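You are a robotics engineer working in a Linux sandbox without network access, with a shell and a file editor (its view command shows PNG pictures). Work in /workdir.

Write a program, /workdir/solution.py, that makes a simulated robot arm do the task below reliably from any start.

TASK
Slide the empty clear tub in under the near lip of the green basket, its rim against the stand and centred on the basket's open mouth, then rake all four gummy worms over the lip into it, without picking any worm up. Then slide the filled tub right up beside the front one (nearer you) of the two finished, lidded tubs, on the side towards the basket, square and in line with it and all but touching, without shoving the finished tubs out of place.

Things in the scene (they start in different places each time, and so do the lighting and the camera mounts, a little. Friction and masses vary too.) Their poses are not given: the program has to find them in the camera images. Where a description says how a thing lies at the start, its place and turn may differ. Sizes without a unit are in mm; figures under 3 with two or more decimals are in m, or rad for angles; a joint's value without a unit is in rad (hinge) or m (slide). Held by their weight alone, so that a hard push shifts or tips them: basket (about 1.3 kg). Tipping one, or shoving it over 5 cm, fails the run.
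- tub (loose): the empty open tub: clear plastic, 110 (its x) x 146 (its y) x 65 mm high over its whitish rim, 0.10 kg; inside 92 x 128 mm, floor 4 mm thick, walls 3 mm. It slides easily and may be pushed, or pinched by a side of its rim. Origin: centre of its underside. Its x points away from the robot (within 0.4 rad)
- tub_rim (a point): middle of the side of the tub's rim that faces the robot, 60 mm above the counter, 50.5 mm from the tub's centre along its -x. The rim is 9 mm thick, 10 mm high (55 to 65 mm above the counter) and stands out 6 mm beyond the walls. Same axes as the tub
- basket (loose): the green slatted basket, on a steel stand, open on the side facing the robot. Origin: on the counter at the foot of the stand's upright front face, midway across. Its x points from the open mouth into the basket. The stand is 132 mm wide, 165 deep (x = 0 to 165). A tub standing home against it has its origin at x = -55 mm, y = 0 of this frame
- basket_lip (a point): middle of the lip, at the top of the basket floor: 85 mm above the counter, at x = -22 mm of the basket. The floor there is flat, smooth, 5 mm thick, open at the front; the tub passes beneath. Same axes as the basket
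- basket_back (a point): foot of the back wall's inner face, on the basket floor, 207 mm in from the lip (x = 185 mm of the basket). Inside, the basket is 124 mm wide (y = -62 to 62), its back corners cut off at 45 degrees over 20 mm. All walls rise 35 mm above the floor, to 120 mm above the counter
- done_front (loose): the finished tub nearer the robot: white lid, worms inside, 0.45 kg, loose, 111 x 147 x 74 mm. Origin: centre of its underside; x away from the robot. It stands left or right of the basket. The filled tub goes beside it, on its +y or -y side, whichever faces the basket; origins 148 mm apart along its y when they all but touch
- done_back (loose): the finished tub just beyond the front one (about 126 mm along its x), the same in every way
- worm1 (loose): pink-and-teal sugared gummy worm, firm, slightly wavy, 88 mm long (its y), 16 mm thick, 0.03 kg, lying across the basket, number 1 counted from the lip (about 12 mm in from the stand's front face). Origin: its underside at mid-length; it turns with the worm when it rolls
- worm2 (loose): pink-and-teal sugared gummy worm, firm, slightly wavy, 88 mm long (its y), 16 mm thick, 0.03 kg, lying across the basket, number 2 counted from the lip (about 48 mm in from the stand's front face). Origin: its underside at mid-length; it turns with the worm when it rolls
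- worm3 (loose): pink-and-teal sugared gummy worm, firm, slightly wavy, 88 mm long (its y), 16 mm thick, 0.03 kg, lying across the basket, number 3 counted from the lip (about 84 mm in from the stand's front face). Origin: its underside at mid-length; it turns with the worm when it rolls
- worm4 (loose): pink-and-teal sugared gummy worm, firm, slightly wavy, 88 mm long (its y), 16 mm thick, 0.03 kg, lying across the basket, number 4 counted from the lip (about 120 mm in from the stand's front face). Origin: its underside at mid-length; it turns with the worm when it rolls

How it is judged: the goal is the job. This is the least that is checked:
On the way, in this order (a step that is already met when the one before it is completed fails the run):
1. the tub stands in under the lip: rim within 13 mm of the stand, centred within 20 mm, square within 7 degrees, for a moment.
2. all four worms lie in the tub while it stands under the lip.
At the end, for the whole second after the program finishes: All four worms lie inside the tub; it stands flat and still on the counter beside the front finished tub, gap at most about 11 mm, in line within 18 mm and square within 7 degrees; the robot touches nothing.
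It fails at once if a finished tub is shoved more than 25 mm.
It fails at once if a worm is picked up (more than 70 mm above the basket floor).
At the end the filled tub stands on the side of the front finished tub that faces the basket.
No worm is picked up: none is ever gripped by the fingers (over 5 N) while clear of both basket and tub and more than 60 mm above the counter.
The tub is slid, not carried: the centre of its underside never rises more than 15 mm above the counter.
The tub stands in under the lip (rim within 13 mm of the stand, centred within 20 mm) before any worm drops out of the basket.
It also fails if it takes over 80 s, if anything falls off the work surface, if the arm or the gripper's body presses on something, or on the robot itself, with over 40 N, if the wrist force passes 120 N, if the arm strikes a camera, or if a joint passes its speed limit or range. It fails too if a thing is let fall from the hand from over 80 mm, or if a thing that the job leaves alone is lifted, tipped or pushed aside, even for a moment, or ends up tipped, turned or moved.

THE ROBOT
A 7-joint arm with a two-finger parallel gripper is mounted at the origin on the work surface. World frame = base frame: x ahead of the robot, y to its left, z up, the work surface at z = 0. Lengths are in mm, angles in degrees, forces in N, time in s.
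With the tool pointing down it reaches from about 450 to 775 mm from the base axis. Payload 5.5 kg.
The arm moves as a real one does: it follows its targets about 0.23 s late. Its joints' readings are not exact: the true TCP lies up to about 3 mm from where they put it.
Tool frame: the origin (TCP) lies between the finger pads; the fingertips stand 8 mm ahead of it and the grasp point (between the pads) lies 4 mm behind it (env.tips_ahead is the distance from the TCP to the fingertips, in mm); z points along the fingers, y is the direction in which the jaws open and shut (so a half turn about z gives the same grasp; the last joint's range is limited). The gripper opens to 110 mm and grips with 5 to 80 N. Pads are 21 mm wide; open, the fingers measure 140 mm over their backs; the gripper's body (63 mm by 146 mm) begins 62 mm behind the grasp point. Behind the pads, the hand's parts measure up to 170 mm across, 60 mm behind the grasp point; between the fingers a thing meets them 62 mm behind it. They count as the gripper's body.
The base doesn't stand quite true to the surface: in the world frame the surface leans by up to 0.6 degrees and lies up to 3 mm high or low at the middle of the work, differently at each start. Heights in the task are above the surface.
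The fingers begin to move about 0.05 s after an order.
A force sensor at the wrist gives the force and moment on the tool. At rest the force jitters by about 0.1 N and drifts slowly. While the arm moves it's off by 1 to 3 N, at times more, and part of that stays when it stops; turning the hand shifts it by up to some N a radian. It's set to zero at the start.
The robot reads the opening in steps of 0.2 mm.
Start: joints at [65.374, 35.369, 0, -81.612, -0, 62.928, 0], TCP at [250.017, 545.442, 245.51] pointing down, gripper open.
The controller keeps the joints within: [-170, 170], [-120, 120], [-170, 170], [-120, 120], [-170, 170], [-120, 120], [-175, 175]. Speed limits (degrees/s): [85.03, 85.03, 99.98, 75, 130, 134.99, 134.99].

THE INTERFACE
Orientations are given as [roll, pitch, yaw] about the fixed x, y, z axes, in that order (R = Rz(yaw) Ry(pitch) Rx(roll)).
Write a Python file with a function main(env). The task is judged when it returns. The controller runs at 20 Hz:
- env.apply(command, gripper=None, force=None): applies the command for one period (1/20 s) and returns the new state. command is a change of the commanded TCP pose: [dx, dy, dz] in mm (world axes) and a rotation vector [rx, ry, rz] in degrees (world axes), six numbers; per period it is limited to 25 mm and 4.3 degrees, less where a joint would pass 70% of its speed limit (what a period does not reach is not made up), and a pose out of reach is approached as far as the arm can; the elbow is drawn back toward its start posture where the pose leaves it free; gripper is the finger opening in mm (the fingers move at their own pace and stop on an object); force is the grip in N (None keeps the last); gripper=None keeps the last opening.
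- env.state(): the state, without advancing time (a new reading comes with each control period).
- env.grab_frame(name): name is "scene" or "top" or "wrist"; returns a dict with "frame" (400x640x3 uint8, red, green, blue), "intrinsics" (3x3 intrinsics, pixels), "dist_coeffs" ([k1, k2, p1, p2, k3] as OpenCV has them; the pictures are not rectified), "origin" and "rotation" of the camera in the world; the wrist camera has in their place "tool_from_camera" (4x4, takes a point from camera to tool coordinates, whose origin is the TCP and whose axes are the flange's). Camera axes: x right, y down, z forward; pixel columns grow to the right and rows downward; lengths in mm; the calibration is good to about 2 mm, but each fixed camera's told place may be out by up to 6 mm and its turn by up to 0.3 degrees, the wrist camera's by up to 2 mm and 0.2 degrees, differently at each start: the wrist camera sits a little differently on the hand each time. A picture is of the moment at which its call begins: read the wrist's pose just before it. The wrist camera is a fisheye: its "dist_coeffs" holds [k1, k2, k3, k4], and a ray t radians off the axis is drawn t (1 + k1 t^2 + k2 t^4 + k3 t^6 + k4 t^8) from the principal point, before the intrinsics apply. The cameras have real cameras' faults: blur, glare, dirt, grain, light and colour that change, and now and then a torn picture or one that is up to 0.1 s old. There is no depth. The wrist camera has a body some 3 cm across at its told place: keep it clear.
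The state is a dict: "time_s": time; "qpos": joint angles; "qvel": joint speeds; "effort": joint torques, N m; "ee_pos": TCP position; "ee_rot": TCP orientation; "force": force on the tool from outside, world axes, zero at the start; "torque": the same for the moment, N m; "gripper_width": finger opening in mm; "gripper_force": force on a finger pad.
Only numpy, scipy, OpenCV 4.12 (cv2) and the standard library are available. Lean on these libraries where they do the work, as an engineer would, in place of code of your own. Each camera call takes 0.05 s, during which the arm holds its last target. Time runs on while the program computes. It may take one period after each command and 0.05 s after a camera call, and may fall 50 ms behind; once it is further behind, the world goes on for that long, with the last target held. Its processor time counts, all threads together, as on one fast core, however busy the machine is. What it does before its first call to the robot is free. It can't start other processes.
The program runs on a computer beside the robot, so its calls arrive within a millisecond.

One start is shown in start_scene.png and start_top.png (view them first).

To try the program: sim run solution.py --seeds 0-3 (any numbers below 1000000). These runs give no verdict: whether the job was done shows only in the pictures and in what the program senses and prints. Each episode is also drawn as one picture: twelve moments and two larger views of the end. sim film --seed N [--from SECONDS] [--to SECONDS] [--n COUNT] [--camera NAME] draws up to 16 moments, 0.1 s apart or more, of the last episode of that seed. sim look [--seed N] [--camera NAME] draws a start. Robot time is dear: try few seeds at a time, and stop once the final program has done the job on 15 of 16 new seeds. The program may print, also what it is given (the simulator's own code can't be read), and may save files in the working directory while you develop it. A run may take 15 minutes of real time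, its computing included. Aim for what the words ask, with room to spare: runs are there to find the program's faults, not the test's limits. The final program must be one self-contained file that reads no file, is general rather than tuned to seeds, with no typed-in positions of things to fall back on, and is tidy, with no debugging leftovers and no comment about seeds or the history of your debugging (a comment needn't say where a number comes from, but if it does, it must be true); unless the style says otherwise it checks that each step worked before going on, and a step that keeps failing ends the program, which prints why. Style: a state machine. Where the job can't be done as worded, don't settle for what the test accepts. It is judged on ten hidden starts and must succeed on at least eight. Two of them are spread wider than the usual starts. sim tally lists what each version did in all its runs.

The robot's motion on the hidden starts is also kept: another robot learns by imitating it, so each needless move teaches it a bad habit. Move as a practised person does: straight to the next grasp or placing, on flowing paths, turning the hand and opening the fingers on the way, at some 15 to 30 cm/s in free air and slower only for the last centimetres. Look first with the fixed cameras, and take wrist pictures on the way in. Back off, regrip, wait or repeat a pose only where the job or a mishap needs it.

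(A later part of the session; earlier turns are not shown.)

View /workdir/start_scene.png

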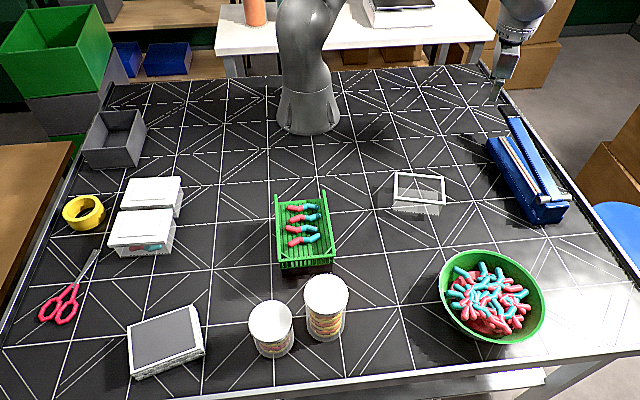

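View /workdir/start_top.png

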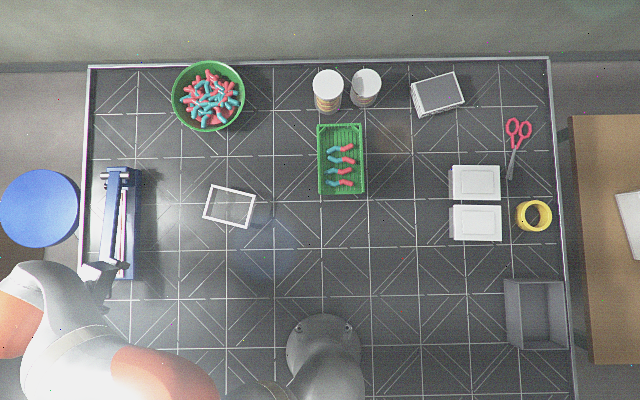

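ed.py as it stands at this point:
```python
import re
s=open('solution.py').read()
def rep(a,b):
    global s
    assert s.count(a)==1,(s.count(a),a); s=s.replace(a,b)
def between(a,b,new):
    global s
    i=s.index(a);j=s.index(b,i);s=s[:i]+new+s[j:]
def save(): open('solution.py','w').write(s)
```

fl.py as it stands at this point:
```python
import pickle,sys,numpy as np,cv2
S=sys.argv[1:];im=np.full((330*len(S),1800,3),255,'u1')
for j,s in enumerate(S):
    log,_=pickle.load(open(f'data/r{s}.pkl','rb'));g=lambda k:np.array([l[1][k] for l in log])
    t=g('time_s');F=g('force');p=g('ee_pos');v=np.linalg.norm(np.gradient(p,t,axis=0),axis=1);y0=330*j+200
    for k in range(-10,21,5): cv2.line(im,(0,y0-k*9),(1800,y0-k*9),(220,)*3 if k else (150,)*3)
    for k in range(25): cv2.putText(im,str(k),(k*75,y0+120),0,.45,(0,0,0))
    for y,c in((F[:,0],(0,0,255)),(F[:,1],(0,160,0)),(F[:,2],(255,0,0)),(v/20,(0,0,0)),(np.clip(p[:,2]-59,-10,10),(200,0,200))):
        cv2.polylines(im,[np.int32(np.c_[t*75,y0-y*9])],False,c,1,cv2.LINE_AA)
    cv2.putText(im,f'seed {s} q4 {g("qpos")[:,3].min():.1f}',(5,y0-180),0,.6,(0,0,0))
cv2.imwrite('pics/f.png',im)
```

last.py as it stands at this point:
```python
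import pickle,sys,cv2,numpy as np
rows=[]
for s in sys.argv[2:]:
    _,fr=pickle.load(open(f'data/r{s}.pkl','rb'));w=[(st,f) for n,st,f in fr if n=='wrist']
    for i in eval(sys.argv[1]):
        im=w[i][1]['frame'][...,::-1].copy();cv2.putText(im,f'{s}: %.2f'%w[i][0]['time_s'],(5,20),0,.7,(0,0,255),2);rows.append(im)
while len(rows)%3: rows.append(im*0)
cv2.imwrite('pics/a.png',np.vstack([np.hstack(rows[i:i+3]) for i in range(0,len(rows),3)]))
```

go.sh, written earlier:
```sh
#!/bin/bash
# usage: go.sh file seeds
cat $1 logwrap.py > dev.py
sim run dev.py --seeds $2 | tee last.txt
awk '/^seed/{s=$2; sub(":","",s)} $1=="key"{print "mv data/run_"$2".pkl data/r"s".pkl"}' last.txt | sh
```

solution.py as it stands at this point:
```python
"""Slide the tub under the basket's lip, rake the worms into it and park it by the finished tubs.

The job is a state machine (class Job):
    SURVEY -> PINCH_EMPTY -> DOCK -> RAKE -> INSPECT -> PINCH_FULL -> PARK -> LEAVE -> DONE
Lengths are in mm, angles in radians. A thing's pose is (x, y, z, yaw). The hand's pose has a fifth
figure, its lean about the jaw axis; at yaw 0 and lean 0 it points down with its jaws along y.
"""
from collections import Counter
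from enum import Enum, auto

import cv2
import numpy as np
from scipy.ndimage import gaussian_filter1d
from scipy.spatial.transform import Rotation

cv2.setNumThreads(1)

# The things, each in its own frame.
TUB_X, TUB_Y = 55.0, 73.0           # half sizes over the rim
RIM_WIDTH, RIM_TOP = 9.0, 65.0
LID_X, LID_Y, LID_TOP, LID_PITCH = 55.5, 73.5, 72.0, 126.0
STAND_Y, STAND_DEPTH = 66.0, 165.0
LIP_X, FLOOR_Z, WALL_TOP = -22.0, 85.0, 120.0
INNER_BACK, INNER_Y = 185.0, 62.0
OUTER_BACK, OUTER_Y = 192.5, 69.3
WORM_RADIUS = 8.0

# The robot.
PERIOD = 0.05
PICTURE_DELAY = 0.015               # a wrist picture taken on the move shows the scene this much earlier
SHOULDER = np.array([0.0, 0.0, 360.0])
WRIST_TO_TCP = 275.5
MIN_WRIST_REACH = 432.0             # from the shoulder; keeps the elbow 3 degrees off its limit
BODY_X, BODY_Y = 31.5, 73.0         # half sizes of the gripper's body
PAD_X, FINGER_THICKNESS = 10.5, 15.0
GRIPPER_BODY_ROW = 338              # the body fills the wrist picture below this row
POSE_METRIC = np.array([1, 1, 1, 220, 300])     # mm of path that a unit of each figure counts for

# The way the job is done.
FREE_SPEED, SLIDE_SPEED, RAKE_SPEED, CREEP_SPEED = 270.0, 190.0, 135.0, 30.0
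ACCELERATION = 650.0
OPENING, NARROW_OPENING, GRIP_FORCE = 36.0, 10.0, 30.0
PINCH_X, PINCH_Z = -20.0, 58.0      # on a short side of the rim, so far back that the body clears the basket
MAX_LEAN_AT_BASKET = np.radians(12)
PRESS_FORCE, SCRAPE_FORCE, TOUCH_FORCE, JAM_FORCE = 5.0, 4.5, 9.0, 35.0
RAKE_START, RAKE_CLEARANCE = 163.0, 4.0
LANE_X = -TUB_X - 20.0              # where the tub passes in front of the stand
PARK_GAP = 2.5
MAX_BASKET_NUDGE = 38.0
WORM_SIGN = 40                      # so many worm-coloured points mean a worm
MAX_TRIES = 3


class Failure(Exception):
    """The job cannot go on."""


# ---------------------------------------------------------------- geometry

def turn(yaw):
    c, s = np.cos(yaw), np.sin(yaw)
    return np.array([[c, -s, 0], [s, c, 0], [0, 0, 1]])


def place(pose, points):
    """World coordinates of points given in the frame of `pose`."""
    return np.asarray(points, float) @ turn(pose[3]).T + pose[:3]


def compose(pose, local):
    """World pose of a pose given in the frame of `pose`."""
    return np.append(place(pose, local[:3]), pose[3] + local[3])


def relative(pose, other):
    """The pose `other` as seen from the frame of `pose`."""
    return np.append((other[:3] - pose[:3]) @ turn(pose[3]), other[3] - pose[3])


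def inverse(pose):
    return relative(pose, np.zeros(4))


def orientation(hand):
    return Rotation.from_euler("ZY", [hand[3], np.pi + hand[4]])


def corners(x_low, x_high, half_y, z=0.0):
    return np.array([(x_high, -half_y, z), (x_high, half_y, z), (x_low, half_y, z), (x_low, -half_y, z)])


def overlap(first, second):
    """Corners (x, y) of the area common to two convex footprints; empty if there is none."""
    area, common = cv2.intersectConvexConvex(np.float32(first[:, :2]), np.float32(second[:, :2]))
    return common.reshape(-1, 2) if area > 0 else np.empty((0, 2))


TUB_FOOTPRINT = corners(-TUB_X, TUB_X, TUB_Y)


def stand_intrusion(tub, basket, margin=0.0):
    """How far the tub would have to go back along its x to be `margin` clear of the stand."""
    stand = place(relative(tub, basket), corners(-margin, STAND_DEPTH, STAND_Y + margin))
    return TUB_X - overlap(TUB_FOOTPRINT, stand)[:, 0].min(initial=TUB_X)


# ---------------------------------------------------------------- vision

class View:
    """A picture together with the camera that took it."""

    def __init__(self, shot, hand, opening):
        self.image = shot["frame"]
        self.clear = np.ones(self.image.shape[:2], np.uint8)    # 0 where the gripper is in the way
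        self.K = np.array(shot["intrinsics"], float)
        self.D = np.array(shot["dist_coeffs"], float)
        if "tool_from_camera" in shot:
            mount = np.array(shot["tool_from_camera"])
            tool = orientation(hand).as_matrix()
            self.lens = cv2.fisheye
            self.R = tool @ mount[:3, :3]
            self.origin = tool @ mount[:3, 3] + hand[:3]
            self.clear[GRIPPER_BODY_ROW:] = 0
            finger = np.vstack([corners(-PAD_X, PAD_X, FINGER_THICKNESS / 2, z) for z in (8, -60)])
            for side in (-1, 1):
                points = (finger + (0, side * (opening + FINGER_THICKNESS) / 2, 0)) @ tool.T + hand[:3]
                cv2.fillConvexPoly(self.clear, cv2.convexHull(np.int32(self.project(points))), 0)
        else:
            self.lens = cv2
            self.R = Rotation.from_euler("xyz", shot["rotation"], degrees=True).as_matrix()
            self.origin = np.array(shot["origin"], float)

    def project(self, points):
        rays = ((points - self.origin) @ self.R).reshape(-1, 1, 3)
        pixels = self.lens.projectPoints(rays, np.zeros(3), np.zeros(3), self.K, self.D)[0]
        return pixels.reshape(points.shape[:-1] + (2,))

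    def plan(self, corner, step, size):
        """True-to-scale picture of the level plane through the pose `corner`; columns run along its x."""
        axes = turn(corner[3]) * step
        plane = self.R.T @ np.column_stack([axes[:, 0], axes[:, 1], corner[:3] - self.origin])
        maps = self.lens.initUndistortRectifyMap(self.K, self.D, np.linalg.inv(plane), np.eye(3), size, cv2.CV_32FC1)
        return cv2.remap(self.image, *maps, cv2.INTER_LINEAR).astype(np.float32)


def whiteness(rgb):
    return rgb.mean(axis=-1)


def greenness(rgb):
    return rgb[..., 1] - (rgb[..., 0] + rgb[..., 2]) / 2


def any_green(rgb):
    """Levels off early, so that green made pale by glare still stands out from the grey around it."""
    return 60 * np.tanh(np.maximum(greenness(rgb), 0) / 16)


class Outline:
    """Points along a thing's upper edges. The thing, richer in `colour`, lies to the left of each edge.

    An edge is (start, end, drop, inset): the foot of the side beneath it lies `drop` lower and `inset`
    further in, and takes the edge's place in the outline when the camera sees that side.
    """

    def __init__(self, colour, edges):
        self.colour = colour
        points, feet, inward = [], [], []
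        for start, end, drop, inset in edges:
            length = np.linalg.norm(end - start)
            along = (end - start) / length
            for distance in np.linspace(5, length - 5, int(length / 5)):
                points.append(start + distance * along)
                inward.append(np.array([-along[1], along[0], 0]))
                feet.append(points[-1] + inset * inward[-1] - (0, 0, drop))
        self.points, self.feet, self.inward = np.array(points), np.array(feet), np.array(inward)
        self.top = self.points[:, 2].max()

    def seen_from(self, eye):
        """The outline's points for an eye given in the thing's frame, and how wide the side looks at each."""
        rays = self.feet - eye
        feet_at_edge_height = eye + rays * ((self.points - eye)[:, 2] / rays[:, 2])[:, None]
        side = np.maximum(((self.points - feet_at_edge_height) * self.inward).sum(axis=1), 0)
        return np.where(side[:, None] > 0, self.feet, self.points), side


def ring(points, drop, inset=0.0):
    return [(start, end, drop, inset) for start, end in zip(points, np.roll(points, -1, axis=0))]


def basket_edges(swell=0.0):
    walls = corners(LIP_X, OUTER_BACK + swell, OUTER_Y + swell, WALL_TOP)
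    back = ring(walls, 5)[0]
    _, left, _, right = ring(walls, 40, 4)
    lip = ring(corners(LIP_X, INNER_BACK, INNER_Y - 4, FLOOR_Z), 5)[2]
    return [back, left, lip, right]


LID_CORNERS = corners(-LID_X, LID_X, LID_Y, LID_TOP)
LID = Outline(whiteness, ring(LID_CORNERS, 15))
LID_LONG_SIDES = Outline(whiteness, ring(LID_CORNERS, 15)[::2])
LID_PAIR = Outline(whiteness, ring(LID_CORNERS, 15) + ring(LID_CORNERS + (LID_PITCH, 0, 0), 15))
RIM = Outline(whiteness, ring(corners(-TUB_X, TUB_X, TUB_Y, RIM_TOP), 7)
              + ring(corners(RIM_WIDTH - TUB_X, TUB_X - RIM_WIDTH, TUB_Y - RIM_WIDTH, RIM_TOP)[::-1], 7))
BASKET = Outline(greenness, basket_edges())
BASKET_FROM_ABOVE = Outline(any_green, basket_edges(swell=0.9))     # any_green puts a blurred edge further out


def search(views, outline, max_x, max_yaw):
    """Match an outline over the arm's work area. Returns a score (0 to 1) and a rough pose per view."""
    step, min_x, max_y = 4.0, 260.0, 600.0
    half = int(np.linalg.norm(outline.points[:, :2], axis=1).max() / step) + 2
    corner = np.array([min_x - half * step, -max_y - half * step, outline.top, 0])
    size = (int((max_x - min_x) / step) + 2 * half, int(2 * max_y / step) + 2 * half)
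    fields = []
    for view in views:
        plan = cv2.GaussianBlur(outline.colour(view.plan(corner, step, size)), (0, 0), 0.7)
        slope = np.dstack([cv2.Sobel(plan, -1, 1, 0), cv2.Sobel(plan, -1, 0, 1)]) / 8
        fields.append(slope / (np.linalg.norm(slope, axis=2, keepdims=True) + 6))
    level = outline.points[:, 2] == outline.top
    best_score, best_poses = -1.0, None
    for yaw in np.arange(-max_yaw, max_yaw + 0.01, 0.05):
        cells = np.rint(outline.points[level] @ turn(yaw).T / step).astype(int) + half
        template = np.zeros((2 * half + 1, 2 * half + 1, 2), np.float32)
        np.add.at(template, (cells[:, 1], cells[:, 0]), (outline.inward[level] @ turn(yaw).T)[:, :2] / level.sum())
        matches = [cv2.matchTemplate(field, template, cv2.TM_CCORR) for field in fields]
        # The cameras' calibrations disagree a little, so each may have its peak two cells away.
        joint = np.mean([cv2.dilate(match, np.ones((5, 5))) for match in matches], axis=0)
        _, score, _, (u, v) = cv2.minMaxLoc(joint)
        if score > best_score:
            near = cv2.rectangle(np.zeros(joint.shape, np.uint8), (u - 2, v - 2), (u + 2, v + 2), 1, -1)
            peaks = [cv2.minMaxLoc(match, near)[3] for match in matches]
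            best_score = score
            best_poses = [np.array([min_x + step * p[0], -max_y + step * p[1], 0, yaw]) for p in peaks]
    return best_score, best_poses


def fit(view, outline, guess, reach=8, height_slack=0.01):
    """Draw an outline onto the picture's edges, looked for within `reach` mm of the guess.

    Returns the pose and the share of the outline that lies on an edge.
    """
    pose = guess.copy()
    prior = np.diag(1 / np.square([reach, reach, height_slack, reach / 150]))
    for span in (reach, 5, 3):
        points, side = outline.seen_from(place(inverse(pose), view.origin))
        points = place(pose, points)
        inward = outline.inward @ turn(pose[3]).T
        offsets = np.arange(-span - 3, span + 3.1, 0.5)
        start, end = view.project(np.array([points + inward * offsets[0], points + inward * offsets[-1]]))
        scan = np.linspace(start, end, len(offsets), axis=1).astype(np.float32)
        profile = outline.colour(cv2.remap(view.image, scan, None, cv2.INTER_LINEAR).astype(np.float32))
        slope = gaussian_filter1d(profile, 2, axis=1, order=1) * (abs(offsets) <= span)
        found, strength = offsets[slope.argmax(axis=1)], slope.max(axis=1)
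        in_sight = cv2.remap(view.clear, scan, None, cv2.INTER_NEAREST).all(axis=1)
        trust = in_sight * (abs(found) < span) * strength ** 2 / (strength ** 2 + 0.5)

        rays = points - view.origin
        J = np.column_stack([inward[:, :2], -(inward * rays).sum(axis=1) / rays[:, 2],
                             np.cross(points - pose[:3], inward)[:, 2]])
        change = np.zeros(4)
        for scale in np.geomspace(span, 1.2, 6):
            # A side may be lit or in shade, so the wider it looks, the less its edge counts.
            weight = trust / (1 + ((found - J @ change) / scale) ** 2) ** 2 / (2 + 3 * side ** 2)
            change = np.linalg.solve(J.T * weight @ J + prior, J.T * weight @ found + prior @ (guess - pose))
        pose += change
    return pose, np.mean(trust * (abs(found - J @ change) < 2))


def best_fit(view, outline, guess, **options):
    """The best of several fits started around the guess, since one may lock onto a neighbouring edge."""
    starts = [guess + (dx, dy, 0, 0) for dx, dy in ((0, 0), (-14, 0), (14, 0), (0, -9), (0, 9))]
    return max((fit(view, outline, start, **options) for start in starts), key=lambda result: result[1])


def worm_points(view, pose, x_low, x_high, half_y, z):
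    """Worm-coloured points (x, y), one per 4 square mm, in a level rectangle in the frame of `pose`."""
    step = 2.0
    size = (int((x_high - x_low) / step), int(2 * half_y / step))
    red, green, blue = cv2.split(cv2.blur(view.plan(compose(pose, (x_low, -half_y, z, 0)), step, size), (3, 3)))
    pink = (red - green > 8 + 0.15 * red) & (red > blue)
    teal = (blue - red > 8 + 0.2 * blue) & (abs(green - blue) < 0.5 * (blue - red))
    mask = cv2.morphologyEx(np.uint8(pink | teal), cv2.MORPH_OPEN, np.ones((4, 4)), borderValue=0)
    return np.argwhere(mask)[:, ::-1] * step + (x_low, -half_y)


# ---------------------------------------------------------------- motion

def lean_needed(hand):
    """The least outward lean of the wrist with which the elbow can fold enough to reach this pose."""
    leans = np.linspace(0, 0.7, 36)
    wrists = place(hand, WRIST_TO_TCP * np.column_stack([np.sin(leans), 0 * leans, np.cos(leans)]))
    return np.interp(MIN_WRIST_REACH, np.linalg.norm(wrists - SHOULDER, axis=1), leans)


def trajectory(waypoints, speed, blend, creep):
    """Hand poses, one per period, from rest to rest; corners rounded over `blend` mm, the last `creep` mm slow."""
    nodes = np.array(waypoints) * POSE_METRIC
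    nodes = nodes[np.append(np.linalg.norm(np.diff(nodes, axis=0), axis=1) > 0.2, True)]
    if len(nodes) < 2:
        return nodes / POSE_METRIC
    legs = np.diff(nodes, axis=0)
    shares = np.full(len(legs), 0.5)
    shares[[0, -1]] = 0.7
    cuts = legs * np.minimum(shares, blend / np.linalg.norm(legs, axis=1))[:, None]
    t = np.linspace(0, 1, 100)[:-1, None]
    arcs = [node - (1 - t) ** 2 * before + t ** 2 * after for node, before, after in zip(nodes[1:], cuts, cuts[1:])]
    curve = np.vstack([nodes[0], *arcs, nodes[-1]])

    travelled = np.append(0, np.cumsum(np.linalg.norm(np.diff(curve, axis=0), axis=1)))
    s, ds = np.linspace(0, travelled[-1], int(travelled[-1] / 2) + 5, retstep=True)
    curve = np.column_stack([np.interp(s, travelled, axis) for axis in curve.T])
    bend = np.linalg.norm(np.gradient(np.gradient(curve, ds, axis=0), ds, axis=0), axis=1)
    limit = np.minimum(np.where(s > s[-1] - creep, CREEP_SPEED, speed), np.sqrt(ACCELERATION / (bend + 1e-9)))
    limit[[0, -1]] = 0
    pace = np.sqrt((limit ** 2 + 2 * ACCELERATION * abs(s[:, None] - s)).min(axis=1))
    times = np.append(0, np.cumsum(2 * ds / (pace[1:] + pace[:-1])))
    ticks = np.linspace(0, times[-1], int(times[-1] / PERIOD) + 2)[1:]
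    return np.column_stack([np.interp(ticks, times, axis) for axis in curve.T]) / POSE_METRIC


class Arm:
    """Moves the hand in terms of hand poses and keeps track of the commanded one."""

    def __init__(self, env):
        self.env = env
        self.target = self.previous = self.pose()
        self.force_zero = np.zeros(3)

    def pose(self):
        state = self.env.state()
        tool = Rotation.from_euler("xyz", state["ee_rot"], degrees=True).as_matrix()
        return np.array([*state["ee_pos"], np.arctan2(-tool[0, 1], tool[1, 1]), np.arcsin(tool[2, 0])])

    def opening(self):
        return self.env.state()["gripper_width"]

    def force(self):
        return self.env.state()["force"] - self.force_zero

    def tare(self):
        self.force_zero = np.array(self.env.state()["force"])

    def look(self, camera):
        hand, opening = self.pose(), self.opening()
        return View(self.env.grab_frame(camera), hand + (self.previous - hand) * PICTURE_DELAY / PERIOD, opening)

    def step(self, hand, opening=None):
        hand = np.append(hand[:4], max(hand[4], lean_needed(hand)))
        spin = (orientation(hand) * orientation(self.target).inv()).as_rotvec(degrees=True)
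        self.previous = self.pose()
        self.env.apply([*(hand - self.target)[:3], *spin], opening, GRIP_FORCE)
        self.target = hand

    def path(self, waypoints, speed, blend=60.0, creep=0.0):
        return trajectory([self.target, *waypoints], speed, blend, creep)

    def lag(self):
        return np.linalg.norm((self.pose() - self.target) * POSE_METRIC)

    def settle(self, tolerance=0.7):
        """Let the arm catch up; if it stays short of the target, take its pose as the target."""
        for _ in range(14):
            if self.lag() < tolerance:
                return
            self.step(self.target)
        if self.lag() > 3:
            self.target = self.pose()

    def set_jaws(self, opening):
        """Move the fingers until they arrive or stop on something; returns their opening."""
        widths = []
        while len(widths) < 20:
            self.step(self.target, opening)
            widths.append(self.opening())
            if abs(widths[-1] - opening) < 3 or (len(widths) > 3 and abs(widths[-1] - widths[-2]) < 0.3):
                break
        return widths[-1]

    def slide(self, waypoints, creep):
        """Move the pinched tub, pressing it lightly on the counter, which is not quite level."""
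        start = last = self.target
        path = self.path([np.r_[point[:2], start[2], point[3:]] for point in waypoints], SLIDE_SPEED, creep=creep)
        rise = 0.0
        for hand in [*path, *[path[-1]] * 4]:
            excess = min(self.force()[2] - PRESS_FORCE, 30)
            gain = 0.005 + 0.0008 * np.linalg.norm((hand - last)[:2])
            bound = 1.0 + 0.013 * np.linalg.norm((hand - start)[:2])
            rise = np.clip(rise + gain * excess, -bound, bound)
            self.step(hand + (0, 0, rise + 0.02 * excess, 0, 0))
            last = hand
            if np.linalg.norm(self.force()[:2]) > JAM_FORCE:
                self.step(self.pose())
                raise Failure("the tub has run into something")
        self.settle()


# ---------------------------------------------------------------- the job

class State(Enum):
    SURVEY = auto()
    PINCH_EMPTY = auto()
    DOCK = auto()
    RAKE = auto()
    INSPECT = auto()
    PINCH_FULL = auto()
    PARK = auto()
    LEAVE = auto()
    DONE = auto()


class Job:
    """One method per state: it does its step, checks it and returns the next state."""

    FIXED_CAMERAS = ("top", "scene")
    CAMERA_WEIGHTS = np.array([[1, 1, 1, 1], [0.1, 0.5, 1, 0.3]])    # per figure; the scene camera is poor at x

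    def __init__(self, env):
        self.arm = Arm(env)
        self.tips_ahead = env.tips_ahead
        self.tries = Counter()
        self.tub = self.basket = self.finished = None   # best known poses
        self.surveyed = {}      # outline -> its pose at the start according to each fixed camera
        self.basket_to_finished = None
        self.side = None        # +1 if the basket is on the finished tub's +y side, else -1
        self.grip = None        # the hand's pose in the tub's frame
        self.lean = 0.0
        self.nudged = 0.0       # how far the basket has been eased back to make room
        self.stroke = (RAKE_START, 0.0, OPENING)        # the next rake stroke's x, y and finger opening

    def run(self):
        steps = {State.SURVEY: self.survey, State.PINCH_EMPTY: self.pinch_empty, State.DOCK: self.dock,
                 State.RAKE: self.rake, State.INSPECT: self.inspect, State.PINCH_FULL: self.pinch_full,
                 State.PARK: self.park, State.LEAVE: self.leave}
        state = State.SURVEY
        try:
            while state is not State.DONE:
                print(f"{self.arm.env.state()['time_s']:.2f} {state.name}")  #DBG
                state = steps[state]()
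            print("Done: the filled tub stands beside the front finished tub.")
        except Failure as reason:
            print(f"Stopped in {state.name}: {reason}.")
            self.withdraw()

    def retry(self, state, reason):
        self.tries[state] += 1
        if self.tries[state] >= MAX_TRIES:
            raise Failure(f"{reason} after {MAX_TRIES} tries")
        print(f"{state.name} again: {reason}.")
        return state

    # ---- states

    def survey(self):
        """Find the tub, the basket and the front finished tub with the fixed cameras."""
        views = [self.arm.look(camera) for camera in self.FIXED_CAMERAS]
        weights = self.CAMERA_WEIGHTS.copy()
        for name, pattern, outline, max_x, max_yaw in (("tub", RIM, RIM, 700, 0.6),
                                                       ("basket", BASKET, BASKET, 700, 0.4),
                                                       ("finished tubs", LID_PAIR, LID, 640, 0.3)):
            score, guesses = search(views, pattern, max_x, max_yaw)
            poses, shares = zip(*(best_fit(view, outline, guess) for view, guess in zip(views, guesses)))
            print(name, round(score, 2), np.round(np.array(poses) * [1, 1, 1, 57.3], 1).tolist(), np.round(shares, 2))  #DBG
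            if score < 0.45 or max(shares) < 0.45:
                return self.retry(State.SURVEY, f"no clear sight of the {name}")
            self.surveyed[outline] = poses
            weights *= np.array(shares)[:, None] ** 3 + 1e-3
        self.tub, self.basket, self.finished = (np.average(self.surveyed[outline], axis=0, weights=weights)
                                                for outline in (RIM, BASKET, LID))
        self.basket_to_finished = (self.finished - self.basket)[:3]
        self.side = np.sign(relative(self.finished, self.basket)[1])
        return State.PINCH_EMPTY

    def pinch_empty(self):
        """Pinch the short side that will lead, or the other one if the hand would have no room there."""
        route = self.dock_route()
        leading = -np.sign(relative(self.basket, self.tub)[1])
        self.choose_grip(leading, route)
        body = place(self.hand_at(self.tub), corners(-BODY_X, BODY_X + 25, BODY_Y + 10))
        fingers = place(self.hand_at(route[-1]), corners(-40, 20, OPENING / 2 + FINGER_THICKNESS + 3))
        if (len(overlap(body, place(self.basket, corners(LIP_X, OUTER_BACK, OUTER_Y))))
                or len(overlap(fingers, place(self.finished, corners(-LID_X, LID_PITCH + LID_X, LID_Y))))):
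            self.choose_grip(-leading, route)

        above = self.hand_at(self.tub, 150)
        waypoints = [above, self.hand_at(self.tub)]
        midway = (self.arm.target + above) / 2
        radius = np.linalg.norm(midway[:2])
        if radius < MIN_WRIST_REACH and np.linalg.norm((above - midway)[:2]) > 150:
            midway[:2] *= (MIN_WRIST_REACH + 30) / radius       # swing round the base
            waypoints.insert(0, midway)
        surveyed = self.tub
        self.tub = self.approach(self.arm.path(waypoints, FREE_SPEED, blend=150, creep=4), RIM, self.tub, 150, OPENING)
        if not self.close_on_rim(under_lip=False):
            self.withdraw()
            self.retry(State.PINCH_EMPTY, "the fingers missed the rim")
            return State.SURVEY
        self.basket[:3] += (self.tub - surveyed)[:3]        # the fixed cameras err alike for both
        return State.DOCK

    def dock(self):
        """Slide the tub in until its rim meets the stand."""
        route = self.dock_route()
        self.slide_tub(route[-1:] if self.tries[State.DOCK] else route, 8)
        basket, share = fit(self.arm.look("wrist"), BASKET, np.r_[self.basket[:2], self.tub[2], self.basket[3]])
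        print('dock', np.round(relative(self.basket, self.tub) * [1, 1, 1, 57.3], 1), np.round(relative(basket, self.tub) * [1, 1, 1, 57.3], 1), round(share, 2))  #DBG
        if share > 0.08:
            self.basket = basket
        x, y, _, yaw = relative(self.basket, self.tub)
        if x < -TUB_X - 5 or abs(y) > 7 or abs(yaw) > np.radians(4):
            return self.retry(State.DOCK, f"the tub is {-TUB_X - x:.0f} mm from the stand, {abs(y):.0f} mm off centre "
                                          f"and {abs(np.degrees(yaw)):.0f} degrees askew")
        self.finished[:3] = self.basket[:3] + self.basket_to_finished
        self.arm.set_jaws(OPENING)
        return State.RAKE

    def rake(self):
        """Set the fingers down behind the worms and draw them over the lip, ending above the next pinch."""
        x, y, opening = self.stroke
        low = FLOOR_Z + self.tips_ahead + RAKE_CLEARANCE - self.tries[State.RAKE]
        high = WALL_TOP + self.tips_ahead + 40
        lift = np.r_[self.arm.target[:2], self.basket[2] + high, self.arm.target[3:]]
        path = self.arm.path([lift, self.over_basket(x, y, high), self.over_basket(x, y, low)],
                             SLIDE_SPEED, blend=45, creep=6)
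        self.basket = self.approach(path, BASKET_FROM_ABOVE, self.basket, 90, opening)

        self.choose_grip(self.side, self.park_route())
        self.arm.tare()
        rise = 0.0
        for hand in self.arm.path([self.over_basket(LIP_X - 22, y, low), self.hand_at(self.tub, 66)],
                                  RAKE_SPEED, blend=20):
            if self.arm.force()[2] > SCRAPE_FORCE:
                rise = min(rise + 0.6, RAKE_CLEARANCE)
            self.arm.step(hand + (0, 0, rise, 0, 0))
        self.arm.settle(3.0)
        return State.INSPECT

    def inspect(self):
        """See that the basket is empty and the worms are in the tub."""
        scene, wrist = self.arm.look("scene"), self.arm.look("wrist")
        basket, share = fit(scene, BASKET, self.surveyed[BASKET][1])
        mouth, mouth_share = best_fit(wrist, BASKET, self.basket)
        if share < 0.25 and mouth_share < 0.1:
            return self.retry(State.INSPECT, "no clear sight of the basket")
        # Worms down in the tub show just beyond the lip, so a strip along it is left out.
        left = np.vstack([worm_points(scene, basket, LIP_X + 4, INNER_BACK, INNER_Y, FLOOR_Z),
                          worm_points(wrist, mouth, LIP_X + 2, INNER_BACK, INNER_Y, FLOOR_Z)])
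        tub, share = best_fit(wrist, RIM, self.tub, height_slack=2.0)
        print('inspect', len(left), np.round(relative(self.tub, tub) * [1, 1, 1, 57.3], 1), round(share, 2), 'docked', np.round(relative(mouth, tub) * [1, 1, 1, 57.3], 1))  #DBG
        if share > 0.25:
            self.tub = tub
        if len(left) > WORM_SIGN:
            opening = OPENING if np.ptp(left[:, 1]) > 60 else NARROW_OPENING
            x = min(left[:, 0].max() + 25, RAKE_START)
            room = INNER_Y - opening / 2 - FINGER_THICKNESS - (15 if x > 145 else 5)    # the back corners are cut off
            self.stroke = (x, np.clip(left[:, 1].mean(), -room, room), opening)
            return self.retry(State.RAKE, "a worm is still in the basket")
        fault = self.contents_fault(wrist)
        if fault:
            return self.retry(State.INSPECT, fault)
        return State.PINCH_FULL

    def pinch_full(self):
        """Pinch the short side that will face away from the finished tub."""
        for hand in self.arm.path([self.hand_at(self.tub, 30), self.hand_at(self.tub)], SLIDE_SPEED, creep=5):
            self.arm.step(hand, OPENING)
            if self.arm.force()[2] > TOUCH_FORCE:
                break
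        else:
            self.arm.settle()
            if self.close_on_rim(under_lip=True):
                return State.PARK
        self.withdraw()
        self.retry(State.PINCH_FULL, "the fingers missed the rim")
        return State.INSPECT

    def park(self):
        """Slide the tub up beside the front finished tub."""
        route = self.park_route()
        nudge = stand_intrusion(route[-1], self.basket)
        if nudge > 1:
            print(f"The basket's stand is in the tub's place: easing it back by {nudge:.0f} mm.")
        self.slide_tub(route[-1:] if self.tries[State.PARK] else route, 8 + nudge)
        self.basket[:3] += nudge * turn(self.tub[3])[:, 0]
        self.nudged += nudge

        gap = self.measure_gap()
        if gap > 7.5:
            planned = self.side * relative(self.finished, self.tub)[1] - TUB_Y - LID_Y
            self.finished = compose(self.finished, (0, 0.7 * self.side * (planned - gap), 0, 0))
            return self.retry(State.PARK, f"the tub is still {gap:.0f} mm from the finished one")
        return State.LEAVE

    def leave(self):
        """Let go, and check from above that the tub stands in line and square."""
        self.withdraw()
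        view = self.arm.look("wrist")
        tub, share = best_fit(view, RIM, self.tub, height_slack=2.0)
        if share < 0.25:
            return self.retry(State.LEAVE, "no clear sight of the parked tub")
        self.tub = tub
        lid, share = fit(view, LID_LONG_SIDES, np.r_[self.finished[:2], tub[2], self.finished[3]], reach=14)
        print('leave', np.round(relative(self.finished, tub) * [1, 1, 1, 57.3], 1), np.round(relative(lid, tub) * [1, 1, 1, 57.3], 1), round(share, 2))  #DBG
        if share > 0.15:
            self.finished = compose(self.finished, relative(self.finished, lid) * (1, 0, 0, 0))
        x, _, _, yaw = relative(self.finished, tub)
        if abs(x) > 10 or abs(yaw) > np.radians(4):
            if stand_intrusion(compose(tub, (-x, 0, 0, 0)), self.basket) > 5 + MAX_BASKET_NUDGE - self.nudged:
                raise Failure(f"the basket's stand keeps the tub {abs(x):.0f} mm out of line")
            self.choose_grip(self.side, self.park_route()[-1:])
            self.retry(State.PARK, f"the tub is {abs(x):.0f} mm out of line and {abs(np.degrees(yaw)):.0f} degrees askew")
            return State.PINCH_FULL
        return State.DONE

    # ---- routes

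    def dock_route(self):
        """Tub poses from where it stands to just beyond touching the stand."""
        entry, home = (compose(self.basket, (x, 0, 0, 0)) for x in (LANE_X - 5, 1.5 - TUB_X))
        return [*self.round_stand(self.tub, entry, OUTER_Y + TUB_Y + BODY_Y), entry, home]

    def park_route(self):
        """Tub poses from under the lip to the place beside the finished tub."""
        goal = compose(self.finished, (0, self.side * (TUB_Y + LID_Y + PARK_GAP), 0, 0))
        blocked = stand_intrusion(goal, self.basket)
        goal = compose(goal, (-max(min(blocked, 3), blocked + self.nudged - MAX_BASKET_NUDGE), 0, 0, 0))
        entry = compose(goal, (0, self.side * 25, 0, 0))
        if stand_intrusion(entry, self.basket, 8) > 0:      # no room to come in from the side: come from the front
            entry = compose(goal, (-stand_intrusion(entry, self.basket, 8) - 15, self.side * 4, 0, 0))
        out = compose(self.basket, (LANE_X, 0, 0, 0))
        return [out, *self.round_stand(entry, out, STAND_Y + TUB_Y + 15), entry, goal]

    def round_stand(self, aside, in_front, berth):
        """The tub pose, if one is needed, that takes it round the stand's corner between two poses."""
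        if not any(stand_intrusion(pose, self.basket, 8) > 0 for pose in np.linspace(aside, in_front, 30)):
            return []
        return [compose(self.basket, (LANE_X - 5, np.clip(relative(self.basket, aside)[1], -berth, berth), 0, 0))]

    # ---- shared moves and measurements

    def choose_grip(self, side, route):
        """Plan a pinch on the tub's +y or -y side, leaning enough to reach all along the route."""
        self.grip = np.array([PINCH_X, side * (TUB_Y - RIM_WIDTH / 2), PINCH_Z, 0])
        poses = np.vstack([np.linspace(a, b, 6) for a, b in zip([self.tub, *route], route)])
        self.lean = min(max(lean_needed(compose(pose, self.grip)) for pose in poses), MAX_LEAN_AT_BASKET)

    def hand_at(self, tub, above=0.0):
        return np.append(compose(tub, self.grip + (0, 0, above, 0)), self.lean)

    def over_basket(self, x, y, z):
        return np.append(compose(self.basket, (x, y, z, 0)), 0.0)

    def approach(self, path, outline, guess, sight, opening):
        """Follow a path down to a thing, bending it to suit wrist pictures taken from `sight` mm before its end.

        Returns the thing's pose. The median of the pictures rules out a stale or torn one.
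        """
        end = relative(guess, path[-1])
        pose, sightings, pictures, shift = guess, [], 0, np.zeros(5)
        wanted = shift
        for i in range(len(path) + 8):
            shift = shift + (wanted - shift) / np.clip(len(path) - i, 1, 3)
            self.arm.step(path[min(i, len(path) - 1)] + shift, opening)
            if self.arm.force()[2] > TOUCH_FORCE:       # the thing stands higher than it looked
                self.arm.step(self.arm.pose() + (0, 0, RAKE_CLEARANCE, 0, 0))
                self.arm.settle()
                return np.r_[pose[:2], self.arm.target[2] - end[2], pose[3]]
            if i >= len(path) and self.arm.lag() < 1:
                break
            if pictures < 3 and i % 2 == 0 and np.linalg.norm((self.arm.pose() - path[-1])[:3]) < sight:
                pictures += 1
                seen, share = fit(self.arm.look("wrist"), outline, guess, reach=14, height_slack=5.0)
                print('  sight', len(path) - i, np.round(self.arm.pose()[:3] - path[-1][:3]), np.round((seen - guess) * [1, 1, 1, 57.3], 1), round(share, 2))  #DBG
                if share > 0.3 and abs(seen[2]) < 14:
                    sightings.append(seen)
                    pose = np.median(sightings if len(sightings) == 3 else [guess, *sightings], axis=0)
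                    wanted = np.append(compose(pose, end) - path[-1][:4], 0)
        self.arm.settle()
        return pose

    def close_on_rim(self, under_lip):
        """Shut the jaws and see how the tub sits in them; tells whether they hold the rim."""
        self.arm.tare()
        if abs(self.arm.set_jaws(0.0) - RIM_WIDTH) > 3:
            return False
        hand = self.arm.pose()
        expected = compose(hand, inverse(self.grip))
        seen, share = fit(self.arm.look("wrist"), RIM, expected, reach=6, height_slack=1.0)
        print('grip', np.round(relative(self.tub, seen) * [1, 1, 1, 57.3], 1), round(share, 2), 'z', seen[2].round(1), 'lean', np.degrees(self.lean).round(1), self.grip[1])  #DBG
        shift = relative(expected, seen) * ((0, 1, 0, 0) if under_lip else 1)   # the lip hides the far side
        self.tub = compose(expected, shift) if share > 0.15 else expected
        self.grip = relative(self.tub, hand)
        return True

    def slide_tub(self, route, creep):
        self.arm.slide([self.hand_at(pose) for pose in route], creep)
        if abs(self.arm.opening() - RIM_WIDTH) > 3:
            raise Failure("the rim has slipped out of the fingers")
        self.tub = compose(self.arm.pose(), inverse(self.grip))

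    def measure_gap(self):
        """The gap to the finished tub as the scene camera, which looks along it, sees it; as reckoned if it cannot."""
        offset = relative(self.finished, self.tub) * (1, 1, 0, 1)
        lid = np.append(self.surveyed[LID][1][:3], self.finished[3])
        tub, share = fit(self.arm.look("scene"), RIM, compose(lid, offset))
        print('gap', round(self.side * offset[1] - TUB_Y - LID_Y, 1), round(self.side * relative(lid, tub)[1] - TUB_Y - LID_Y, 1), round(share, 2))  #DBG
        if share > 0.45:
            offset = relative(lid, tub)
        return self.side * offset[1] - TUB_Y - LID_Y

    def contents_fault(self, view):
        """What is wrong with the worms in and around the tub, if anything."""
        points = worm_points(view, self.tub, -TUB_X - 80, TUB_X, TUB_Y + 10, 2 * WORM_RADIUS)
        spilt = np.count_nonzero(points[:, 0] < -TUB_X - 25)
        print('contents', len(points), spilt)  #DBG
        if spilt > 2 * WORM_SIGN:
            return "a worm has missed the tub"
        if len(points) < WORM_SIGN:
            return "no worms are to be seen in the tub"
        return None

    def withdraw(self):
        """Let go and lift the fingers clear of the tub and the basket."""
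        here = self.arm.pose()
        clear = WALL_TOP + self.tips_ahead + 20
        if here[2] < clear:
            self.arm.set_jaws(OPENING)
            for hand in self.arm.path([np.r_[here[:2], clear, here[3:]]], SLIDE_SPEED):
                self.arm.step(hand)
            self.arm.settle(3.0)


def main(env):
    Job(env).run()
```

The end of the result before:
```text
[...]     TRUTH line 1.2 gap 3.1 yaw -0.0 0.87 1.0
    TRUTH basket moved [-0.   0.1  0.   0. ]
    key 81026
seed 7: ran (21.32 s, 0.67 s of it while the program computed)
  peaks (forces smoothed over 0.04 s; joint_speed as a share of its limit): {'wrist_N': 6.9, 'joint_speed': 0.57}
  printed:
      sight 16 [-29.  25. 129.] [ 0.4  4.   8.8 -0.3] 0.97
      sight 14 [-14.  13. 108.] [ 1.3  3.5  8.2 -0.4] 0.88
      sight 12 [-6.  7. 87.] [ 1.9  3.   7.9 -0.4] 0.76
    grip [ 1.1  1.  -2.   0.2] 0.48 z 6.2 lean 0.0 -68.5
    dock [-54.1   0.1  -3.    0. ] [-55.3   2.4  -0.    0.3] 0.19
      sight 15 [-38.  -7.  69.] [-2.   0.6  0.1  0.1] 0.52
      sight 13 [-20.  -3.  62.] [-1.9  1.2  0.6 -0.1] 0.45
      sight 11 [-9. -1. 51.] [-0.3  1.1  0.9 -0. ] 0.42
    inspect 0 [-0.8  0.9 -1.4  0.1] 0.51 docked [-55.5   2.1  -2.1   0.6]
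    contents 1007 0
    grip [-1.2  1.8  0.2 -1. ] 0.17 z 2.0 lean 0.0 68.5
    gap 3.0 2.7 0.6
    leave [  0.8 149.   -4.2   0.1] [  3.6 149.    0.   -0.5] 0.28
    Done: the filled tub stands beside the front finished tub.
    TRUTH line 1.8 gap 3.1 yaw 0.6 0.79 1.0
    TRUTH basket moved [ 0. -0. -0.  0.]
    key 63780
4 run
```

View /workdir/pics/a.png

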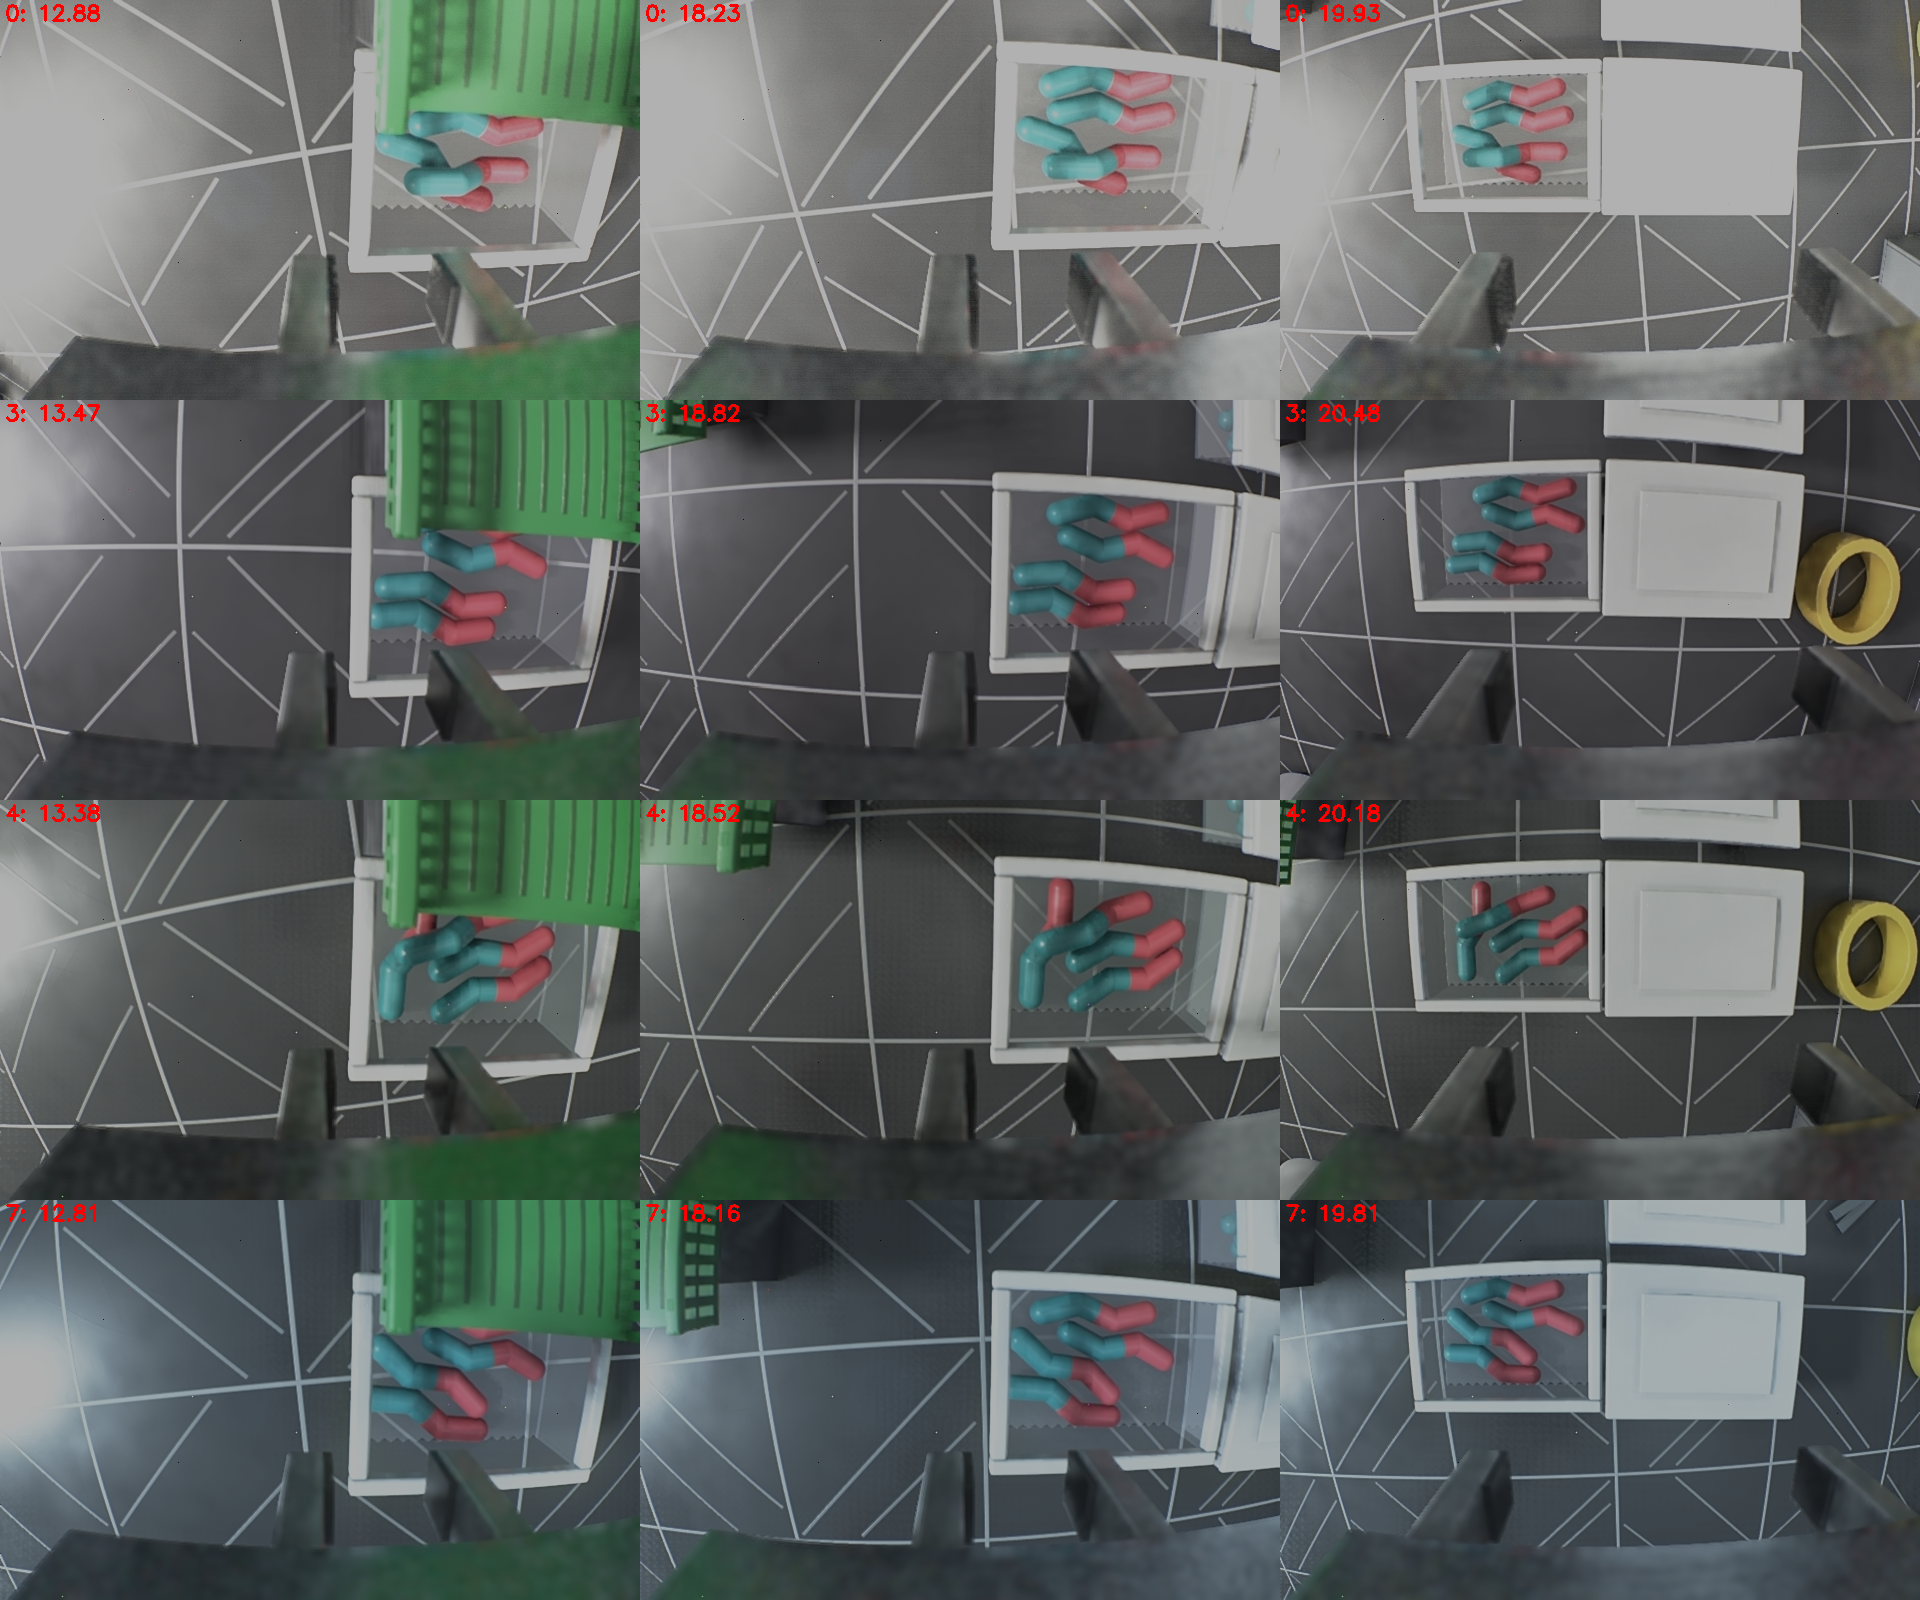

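```bash
cd /workdir; cat > e9.py <<'E'
from ed import *
rep('''            self.retry(State.PINCH_EMPTY, "the fingers missed the rim")
            return State.SURVEY
''','''            self.sight_tub(self.arm.look("wrist"))
            return self.retry(State.PINCH_EMPTY, "the fingers missed the rim")
''')
between("        tub, share = best_fit(wrist, RIM","        if len(left) >","        self.sight_tub(wrist)\n")
between("        tub, share = best_fit(view, RIM","    # ---- routes",'''        if not self.sight_tub(view):
            return self.retry(State.LEAVE, "no clear sight of the parked tub")
        self.finished[2] = self.tub[2]
        lid, share = fit(view, LID_LONG_SIDES, self.finished, reach=16)
        if share > 0.15:
            self.finished = compose(self.finished, relative(self.finished, lid) * (1, 0, 0, 0))
        x, _, _, yaw = relative(self.finished, self.tub)
        if abs(x) <= 10 and abs(yaw) <= np.radians(4):
            return State.DONE
        if self.nudged > MAX_BASKET_NUDGE - 1:
            raise Failure(f"the basket's stand keeps the tub {abs(x):.0f} mm out of line")
        self.retry(State.PARK, f"the tub is {abs(x):.0f} mm out of line and {abs(np.degrees(yaw)):.0f} degrees askew")
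        self.choose_grip(self.side, self.park_route()[-1:])
        return State.PINCH_FULL

''')
rep("    def measure_gap(",'''    def sight_tub(self, view):
        """Update the tub's pose from a wrist picture taken at rest; tells whether it was seen."""
        tub, share = best_fit(view, RIM, self.tub, height_slack=2.0)
        if share > 0.25:
            self.tub = tub
        return share > 0.25

    def measure_gap(''')
rep('''        basket, share = fit(self.arm.look("wrist"), BASKET, np.r_[self.basket[:2], self.tub[2], self.basket[3]])''','''        self.basket[2] = self.tub[2]
        basket, share = fit(self.arm.look("wrist"), BASKET, self.basket, reach=11)''')
save()
E
python3 e9.py; sed -i '/#DBG$/d' solution.py; python3 -m pyflakes solution.py
cat > faultA.py <<'E'
_J=Job
class Job(_J):
    def dock(s):
        if not s.tries[State.DOCK]: s.basket=compose(s.basket,(-9,-8,0,0))
        return _J.dock(s)
    def approach(s,path,o,g,sight,op):
        if o is not RIM and not s.tries[State.RAKE]:
            path=path.copy(); path[:,2]-=np.linspace(0,8,len(path)); r=_J.approach(s,path,o,g,sight,op); r[2]-=8*(r[2]-g[2]>5)
            print('contact z',r[2],g[2]); return r
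        return _J.approach(s,path,o,g,sight,op)
    def over_basket(s,x,y,z):
        if x<-30 and not s.tries[State.RAKE]: x=50
        return _J.over_basket(s,x,y,z)
    def hand_at(s,t,above=0.):
        return _J.hand_at(s,t,above+(90 if above==66 and not s.tries[State.RAKE] else 0))
    def park(s):
        if not s.tries[State.PARK]: s.finished=compose(s.finished,(-13,s.side*7,0,0))
        return _J.park(s)
E
cat > faultB.py <<'E'
MAX_LEAN_AT_BASKET=0.0; MIN_WRIST_REACH=445.
_J=Job
class Job(_J):
    def approach(s,path,o,g,sight,op):
        if o is RIM and not s.tries[State.PINCH_EMPTY]:
            path=path.copy(); path[:,2]+=np.linspace(0,20,len(path))
        return _J.approach(s,path,o,g,sight,op)
E
cat solution.py faultA.py truth.py > exp2.py; ./go.sh exp2.py 8; cat solution.py faultB.py truth.py > exp2.py; ./go.sh exp2.py 6; python3 fl.py 8 6; python3 last.py 8,-2,-1 8 6
```

View /workdir/pics/a.png

```text
seed 8: ran (33.28 s, 0.68 s of it while the program computed)
  peaks (forces smoothed over 0.04 s; joint_speed as a share of its limit): {'wrist_N': 32.91, 'joint_speed': 0.52}
  printed:
    DOCK again: the tub is 6 mm from the stand, 1 mm off centre and 0 degrees askew.
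    contact z 6.056955322264059 2.3662625345663955
    RAKE again: a worm is still in the basket.
    PARK again: the tub is still 11 mm from the finished one.
    PARK again: the tub is 16 mm out of line and 0 degrees askew.
    Done: the filled tub stands beside the front finished tub.
    TRUTH line 2.4 gap 4.8 yaw 0.9 0.87 1.0
    TRUTH basket moved [16.8 -0.5  0.   0. ]
    key 8920
seed 8 drawn, picture: /workdir/pics/film_38_8.png
1 run
seed 6: ran (25.65 s, 0.6 s of it while the program computed)
  peaks (forces smoothed over 0.04 s; joint_speed as a share of its limit): {'wrist_N': 12.08, 'joint_speed': 0.54}
  printed:
    PINCH_EMPTY again: the fingers missed the rim.
    Done: the filled tub stands beside the front finished tub.
    TRUTH line -2.1 gap 5.4 yaw 0.9 0.86 1.0
    TRUTH basket moved [ 0.2 -0.3  0.   0.2]
    key 18565
seed 6 drawn, picture: /workdir/pics/film_39_6.png
1 run
```

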